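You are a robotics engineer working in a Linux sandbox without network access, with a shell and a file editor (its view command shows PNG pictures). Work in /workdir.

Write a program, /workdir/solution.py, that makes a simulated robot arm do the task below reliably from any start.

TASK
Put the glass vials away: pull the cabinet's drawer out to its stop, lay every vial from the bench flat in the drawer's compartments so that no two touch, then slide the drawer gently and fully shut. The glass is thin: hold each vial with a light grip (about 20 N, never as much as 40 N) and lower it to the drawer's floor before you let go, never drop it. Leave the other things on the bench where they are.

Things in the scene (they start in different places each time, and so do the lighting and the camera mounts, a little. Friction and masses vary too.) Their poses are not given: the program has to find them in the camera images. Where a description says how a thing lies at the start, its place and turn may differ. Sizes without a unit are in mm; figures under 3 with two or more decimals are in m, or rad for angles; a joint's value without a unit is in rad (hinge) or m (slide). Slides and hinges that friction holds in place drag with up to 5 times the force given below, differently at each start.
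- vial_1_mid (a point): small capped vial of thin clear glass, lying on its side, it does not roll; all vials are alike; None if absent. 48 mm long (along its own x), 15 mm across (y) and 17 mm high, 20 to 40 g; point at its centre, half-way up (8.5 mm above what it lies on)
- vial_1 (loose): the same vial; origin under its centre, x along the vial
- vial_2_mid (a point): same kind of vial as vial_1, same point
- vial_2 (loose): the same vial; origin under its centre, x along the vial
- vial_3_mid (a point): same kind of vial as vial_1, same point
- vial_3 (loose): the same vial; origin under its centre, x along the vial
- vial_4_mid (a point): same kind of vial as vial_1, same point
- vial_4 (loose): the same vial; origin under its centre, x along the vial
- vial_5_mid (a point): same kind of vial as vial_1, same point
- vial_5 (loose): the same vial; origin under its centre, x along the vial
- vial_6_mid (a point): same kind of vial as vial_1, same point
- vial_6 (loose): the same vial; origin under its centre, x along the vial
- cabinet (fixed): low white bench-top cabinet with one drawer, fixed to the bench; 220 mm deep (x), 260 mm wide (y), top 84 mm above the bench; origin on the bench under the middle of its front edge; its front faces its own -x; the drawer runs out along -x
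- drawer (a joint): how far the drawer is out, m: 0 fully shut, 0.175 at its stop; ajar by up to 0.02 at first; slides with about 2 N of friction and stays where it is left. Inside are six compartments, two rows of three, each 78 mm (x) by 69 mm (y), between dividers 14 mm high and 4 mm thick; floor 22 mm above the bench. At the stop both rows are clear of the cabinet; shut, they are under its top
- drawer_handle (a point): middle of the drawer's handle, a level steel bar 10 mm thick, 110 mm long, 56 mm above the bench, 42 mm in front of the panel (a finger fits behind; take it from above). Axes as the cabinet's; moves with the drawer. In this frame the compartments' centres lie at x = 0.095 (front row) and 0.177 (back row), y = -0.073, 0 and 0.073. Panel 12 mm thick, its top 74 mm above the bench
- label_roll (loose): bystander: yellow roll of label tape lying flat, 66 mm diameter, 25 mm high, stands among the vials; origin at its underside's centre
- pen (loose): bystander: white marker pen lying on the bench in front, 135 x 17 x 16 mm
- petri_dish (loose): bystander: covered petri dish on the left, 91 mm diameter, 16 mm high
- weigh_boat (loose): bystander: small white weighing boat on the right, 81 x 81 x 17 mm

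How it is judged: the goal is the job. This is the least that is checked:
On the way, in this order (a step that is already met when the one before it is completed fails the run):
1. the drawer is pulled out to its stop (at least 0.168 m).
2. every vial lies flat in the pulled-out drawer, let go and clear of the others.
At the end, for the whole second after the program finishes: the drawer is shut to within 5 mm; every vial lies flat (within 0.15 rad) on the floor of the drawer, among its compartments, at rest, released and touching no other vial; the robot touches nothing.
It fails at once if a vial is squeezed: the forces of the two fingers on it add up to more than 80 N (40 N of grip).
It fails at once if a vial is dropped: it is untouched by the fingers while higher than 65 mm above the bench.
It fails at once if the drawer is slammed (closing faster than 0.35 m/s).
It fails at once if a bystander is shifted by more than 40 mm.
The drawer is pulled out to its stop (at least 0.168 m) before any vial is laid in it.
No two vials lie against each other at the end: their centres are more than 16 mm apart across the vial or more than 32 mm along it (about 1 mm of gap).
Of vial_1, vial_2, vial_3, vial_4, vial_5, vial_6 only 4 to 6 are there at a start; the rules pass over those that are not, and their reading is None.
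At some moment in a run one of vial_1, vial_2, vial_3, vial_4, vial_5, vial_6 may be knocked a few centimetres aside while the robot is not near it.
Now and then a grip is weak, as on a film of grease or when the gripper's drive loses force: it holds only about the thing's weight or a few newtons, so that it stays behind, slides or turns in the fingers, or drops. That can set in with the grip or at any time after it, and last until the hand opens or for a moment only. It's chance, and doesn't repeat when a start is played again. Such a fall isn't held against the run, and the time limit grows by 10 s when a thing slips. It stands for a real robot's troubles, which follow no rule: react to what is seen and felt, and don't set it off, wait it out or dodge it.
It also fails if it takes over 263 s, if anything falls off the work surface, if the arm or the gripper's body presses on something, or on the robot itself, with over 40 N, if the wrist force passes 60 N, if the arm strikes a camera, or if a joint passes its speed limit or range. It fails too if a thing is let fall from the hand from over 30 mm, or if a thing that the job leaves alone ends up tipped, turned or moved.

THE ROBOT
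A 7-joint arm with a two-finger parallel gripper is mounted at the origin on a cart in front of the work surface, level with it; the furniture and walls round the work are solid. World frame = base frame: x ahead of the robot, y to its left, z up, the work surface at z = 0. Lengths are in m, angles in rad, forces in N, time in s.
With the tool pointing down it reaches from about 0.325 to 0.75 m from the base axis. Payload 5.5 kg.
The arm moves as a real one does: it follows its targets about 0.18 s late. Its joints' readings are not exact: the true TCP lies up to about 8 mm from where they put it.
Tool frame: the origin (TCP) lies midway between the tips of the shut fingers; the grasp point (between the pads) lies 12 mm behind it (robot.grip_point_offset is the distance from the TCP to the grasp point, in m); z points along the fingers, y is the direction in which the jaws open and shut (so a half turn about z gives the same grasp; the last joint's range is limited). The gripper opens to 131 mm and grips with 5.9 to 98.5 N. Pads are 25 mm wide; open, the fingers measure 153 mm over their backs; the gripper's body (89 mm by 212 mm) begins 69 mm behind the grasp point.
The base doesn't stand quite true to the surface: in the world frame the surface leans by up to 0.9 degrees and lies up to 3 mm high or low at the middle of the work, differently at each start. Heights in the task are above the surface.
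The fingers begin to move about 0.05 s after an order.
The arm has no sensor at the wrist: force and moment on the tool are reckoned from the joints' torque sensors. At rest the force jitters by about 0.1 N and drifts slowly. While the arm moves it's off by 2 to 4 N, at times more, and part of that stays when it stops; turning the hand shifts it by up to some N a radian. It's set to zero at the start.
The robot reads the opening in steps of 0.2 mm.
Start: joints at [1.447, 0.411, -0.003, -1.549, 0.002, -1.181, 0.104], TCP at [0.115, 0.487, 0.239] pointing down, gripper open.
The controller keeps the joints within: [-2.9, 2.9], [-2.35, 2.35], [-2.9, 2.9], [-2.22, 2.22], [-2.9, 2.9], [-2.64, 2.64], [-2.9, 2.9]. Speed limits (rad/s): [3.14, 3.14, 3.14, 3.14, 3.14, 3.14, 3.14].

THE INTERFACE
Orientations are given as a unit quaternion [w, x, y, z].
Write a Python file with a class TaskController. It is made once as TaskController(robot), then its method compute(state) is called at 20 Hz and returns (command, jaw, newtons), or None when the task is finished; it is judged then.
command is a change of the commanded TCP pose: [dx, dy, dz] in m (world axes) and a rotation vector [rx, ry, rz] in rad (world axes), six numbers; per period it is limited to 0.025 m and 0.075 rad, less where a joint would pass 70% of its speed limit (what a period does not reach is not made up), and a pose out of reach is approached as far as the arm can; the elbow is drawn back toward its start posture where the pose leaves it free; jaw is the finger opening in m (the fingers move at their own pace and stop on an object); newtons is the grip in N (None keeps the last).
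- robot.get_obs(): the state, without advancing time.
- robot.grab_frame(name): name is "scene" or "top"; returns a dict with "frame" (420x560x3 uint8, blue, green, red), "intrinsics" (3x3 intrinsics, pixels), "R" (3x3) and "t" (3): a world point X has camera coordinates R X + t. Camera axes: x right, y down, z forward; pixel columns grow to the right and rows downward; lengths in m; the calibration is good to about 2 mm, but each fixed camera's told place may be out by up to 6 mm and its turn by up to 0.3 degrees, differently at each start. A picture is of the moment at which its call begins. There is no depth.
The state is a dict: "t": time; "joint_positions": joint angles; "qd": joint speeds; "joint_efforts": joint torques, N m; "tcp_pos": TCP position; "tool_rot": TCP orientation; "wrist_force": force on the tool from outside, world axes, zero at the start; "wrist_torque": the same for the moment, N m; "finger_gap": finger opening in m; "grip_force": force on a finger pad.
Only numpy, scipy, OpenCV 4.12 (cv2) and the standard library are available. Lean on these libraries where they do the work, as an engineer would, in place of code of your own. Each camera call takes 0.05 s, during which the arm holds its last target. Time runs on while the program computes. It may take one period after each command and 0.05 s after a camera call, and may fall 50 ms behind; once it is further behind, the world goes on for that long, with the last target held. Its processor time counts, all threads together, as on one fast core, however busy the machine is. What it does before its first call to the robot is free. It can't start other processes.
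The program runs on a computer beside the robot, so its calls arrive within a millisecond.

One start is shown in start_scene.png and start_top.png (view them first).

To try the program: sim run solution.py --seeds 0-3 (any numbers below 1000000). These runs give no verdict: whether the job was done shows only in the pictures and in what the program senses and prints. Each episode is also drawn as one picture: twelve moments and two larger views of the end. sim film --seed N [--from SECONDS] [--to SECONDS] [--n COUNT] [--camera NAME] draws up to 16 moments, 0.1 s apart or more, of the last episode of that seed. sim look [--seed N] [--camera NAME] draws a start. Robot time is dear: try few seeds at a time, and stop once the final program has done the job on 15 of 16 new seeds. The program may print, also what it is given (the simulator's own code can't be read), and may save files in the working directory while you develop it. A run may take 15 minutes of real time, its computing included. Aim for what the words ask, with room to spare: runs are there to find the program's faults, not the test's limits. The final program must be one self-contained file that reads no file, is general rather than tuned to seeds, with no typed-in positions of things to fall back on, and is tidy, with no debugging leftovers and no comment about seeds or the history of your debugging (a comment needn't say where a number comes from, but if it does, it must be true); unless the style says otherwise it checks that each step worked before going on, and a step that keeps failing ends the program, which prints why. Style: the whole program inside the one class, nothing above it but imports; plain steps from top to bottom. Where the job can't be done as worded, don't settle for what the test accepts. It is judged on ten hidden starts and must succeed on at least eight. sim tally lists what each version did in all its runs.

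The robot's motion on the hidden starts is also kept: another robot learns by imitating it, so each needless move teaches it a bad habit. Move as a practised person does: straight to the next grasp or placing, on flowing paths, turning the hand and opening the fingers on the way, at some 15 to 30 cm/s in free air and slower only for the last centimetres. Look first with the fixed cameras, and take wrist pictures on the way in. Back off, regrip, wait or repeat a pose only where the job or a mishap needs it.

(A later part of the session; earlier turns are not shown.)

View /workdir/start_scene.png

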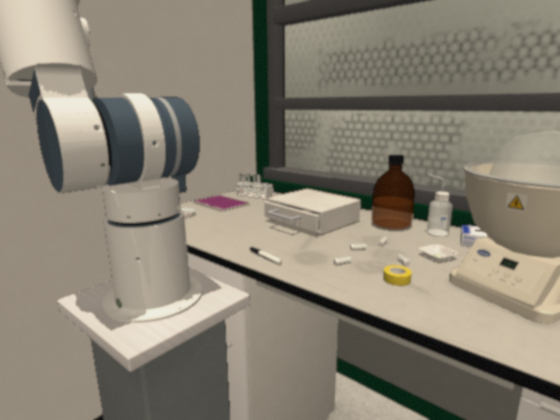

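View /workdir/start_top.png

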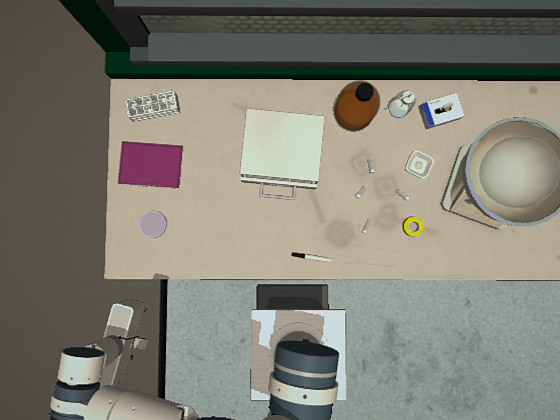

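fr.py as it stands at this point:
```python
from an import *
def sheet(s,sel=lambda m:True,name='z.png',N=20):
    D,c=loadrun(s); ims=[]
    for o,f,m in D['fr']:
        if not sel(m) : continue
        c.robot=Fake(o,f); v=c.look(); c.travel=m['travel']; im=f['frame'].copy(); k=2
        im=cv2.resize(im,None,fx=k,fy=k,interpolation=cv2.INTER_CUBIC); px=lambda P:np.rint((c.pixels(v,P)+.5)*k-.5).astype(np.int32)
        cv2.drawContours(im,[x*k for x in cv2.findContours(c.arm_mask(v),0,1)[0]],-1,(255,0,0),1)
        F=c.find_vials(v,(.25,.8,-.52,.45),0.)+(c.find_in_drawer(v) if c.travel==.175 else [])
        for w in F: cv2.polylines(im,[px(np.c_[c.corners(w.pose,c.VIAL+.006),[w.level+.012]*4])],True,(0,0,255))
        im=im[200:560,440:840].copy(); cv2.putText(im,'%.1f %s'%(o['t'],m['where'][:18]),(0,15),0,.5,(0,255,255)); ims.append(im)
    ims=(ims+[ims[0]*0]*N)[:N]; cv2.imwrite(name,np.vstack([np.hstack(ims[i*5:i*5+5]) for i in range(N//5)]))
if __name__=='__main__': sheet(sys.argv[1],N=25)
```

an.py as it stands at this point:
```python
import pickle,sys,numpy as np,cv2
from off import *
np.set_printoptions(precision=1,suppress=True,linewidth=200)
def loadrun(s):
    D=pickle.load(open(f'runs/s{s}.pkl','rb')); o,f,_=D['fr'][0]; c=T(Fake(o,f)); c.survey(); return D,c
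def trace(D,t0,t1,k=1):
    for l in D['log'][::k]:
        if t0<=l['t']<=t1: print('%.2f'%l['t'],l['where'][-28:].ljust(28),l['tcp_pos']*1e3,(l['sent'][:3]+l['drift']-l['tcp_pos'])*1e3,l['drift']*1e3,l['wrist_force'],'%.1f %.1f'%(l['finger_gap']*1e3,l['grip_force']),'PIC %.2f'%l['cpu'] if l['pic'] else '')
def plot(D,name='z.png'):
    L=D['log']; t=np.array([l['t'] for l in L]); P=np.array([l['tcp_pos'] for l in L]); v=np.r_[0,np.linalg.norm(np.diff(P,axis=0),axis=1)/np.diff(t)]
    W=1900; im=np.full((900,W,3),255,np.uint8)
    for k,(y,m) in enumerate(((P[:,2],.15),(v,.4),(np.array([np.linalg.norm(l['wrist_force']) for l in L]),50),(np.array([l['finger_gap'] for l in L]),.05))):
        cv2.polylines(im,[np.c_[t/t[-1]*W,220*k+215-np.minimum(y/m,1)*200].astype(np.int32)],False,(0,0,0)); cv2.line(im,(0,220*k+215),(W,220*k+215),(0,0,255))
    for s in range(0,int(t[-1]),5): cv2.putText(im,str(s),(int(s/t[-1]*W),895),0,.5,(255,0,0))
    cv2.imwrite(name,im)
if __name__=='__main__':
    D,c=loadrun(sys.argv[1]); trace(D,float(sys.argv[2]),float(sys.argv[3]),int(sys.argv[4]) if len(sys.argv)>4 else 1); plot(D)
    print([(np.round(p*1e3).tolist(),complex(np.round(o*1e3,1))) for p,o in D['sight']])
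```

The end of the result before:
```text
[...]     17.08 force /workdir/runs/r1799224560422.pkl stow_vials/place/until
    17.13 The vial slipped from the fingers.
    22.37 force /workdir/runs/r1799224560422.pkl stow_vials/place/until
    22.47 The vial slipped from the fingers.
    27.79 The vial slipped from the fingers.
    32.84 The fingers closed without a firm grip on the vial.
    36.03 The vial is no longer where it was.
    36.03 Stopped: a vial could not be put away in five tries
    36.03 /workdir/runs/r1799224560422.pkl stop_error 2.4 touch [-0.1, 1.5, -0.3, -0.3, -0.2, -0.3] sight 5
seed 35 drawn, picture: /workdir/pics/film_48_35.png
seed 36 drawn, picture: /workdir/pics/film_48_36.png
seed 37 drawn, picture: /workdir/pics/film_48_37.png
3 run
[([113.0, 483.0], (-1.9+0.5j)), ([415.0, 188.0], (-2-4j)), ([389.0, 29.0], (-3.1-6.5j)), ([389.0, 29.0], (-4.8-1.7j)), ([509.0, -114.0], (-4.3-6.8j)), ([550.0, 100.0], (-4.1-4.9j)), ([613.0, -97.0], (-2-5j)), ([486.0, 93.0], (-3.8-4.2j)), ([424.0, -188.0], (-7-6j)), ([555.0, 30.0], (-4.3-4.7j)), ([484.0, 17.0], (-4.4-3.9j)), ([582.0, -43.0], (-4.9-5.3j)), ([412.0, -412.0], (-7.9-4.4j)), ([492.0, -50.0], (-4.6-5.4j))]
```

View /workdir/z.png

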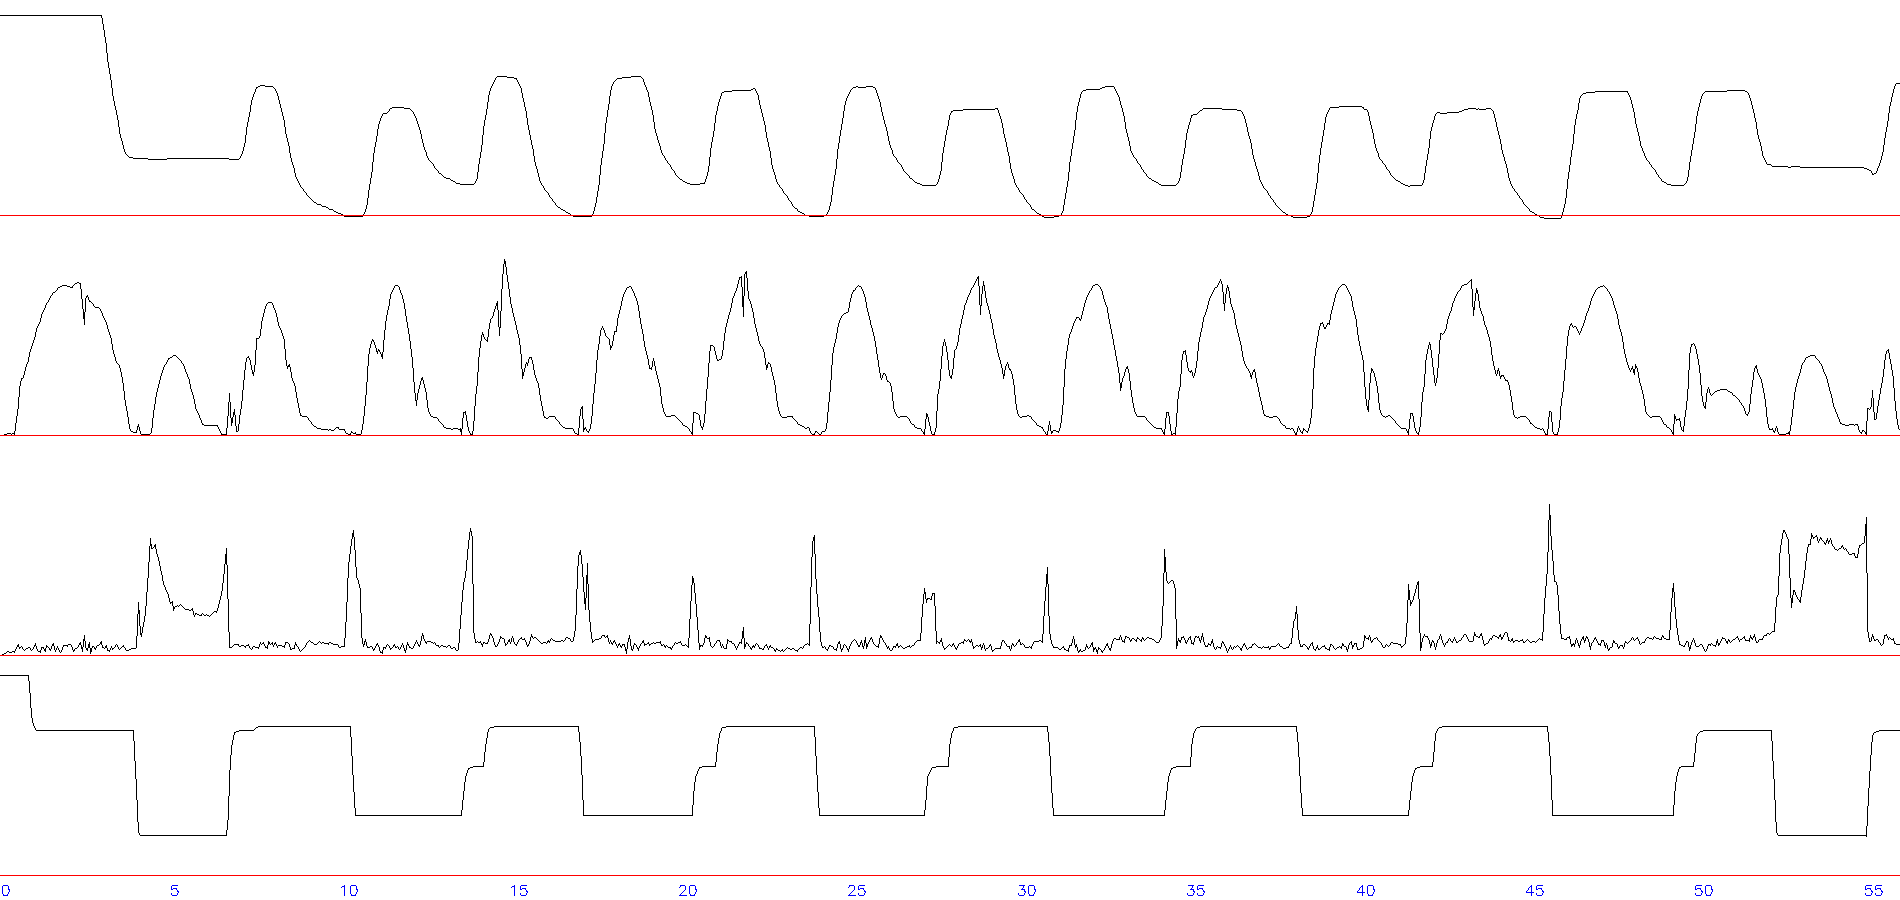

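```bash
cd /workdir; python3 fr.py 37; python3 an.py 37 16.2 17.4 | cut -c1-150; python3 fr.py 37
```

View /workdir/z.png

```text
16.23 stow_vials/pick/feel_down    [553.6 -19.3  24.4] [ 0.1 -0.  -2.6] [1.8 4.  5.9] [ 8.1 -0.5  1.3] 30.1 0.0 
16.28 stow_vials/pick/feel_down    [553.6 -19.3  23.8] [ 0.  -0.  -2.5] [1.8 4.  5.9] [ 8.4 -0.6  1.4] 30.1 0.0 
16.33 stow_vials/pick/feel_down    [553.6 -19.3  23.1] [-0.  -0.  -2.5] [1.8 4.  5.9] [ 7.9 -1.   2.4] 30.1 0.0 
16.38 stow_vials/pick/feel_down    [553.7 -19.3  22.5] [-0.  -0.  -2.5] [1.8 4.  5.9] [ 7.9 -0.7  2.1] 30.1 0.0 
16.43 stow_vials/pick/feel_down    [553.7 -19.3  21.9] [-0.1 -0.  -2.5] [1.8 4.  5.9] [ 8.2 -1.3  1.9] 30.1 0.0 
16.48 stow_vials/pick              [553.7 -19.3  21.7] [-0.1 -0.   3. ] [1.8 4.  5.9] [5.6 0.4 9.8] 29.9 4.0 
16.53 stow_vials/pick/close        [553.7 -19.3  21.6] [-0.1  0.   3.1] [1.8 4.  5.9] [ 3.8  1.1 17.6] 29.9 8.1 
16.58 stow_vials/pick/close        [553.7 -19.3  21.6] [-0.1  0.   3.1] [1.8 4.  5.9] [ 3.3  1.9 18.9] 29.9 8.7 
16.63 stow_vials/pick/close        [555.6 -19.8  21.6] [-2.   0.5  3.1] [1.8 4.  5.9] [13.9 -3.4  7.1] 24.9 2.7 
16.68 stow_vials/pick/close        [555.4 -20.2  21.6] [-1.7  0.9  3.1] [1.8 4.  5.9] [11.4 -1.5  9.7] 15.5 6.4 
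16.73 stow_vials/pick/close        [553.8 -19.7  21.5] [-0.2  0.4  3.1] [1.8 4.  5.9] [ 4.4 -2.6 14. ] 12.0 20.1 
16.78 stow_vials/place/until       [553.8 -19.7  21.5] [-0.2  0.4  4.7] [1.8 4.  5.9] [ 4.8  2.  16.7] 12.0 21.7 
16.83 stow_vials/place/until       [553.9 -19.7  21.5] [-0.2  0.4  8.8] [1.8 4.  5.9] [ 4.7 -1.  16.1] 12.0 21.2 
16.88 stow_vials/place/until       [553.8 -19.7  21.6] [-0.2  0.4 14.9] [1.8 4.  5.9] [ 5.4 -0.2 13.2] 12.0 20.3 
16.93 stow_vials/place/until       [553.8 -19.7  21.7] [-0.2  0.6 22.2] [1.8 4.  5.9] [ 8.8 -2.6  1.3] 11.7 18.0 
16.98 stow_vials/place/until       [553.7 -19.7  21.9] [ 0.   1.2 30. ] [1.8 4.  5.9] [ 16.8  -6.9 -24.7] 11.7 17.1 
17.03 stow_vials/place/until       [553.7 -19.4  23.5] [ 0.2  1.9 36.4] [1.8 4.  5.9] [ 23.   -6.5 -39.5] 11.5 20.7 
17.08 stow_vials/place/until       [553.6 -18.5  28. ] [ 0.4  2.4 39.1] [1.8 4.  5.9] [ 24.9  -6.3 -38.7] 11.2 20.8 
17.13 stow_vials/recover/let_go    [553.2 -17.8  34.3] [ 1.   3.2 39.2] [1.8 4.  5.9] [28.7  0.5 -4.8] 8.4 1.0 
17.18 stow_vials/recover/let_go    [547.8 -18.5  42.7] [ 6.7  5.4 36.8] [1.8 4.  5.9] [ 0.9 -1.  -0.1] 2.9 0.0 
17.23 stow_vials/recover/let_go    [548.5 -18.4  50.9] [ 6.1  6.6 34. ] [1.8 4.  5.9] [ 6.3 -2.3 -1.4] 8.1 0.0 
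17.28 stow_vials/recover/let_go    [549.7 -17.2  59.1] [ 5.1  6.4 30.1] [1.8 4.  5.9] [ 5.4 -2.7 -0.4] 17.4 0.0 
17.33 stow_vials/search/until      [551.8 -15.3  67.3] [ 2.5  6.1 25.7] [1.8 4.  5.9] [ 7.3 -2.5 -1.9] 23.7 0.0 PIC 0.46
[([113.0, 483.0], (4.4+1j)), ([529.0, -38.0], (1.1-1.9j)), ([563.0, -120.0], (1.9-2.6j)), ([577.0, -20.0], (3.5-2.8j)), ([412.0, 53.0], (3.4-4.8j))]
```

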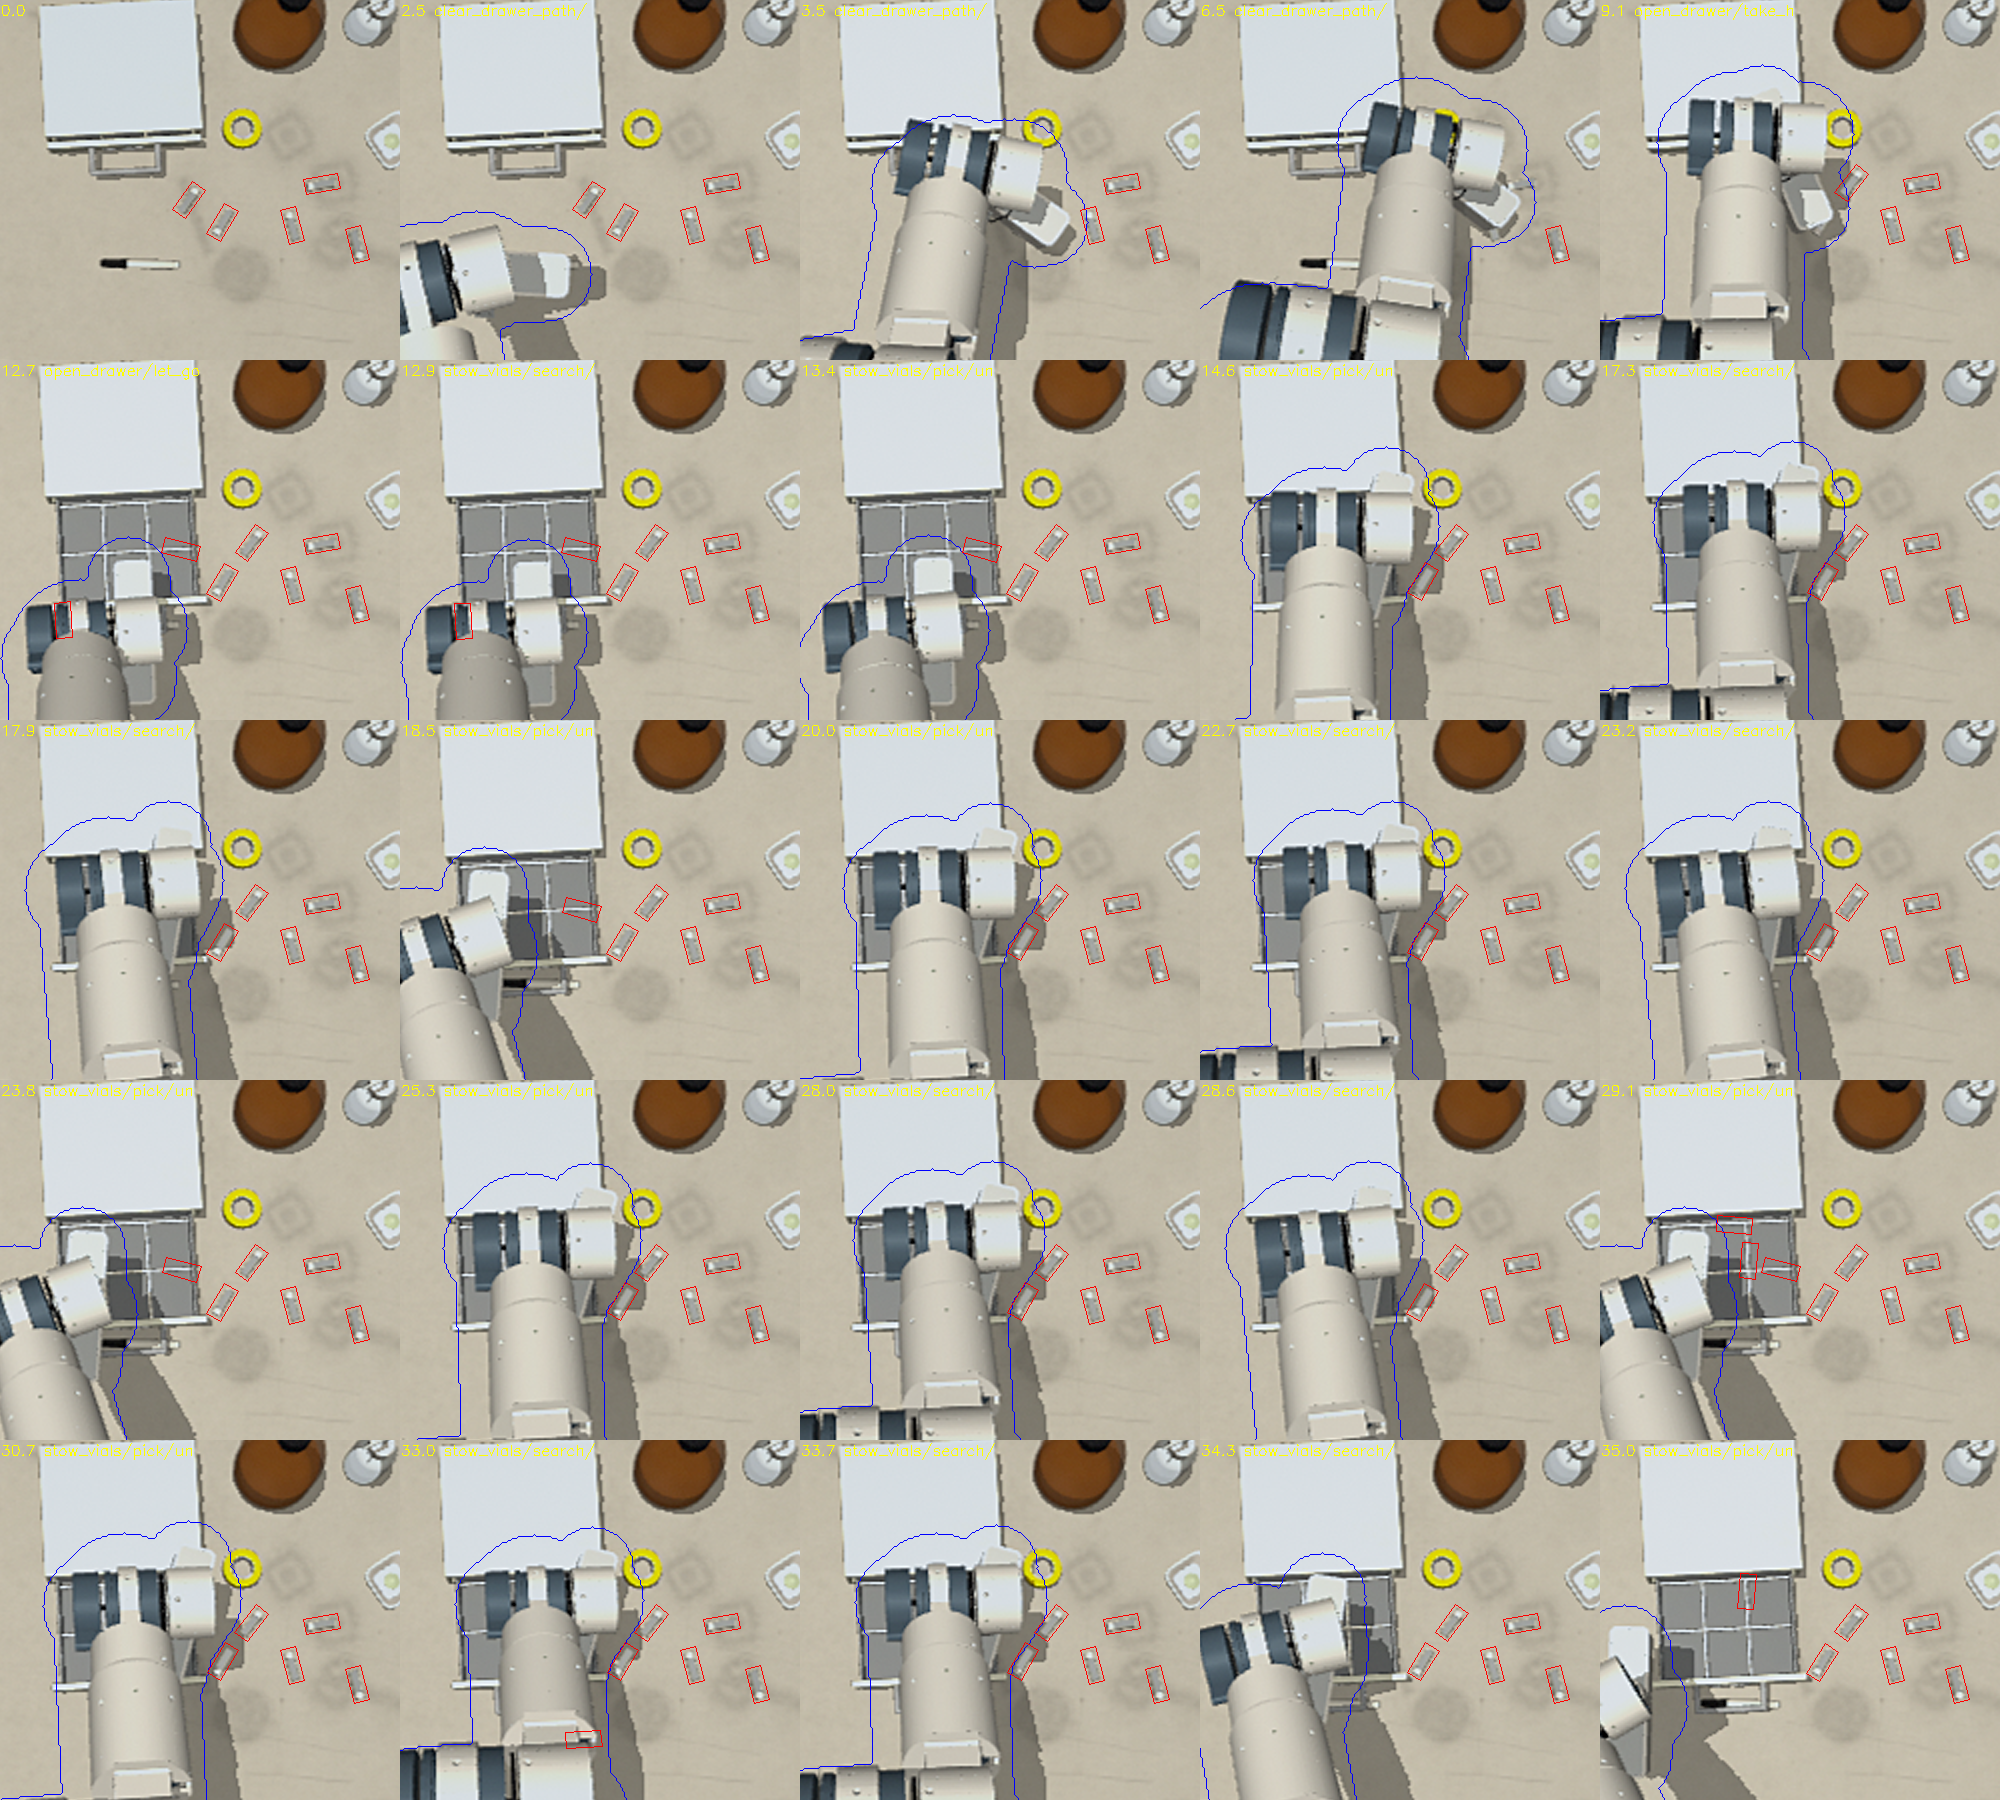

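```bash
cd /workdir; python3 - <<'E'
from an import *
D,c=loadrun(37); np.set_printoptions(precision=3)
for o,f,m in D['fr'][5:8]:
    print(o['t']); [print('  ',v) for v in m['vials']]
ims=[]
for s in (0,35,36):
    D,c=loadrun(s); k=[x for x in D['fr'] if 'pick' in x[2]['where']]
    for o,f,m in k[-1],k[-4],k[-7]:
        c.robot=Fake(o,f); v=c.look(); g=c.grid(c.cabinet,np.arange(.02,-.2,-.0007),np.arange(.14,-.14,-.0007),.034)
        t=c.sample(v,v.tint-.03*v.light,g); t=np.clip(128+(t-np.median(t))*1200,0,255).astype(np.uint8)
        ims.append(c.sample(v,f['frame'],g))
    ims.append(np.dstack([t]*3))
    t=c.sample(v,v.green-v.blue,g); t=np.clip(128+(t-np.median(t))*1200,0,255).astype(np.uint8);ims.append(np.dstack([t]*3))
cv2.imwrite('z.png',np.vstack([np.hstack(ims[i*5:i*5+5]) for i in range(3)]))
E
```

View /workdir/z.png

```text
12.675
   {'pose': array([ 0.469, -0.334,  0.262]), 'level': 0.0, 'stowed': False, 'lost': False, 'seen': True, 'tries': 0}
   {'pose': array([ 0.499, -0.223,  0.262]), 'level': 0.0, 'stowed': False, 'lost': False, 'seen': True, 'tries': 0}
   {'pose': array([ 0.573, -0.154,  2.528]), 'level': 0.0, 'stowed': False, 'lost': False, 'seen': True, 'tries': 1}
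   {'pose': array([ 0.502, -0.103,  2.618]), 'level': 0.0, 'stowed': False, 'lost': False, 'seen': True, 'tries': 0}
   {'pose': array([ 0.571, -0.272,  1.773]), 'level': 0.0, 'stowed': False, 'lost': False, 'seen': True, 'tries': 0}
   {'pose': array([0.251, 0.005, 1.631]), 'level': 0.0, 'stowed': False, 'lost': False, 'seen': True, 'tries': 0}
12.925
   {'pose': array([ 0.469, -0.334,  0.262]), 'level': 0.0, 'stowed': False, 'lost': False, 'seen': True, 'tries': 0}
   {'pose': array([ 0.499, -0.223,  0.262]), 'level': 0.0, 'stowed': False, 'lost': False, 'seen': True, 'tries': 0}
   {'pose': array([ 0.573, -0.154,  2.528]), 'level': 0.0, 'stowed': False, 'lost': False, 'seen': True, 'tries': 1}
   {'pose': array([ 0.502, -0.103,  2.618]), 'level': 0.0, 'stowed': False, 'lost': False, 'seen': True, 'tries': 0}
   {'pose': array([ 0.571, -0.272,  1.773]), 'level': 0.0, 'stowed': False, 'lost': False, 'seen': True, 'tries': 0}
   {'pose': array([0.251, 0.005, 1.631]), 'level': 0.0, 'stowed': False, 'lost': True, 'seen': False, 'tries': 0}
13.425
   {'pose': array([ 0.469, -0.334,  0.262]), 'level': 0.0, 'stowed': False, 'lost': False, 'seen': True, 'tries': 0}
   {'pose': array([ 0.499, -0.223,  0.262]), 'level': 0.0, 'stowed': False, 'lost': False, 'seen': True, 'tries': 0}
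   {'pose': array([ 0.573, -0.154,  2.528]), 'level': 0.0, 'stowed': False, 'lost': False, 'seen': True, 'tries': 1}
   {'pose': array([ 0.502, -0.103,  2.618]), 'level': 0.0, 'stowed': False, 'lost': False, 'seen': True, 'tries': 0}
   {'pose': array([ 0.571, -0.272,  1.773]), 'level': 0.0, 'stowed': False, 'lost': False, 'seen': True, 'tries': 0}
   {'pose': array([ 0.555, -0.031,  1.309]), 'level': 0.022, 'stowed': False, 'lost': False, 'seen': True, 'tries': 1}
```

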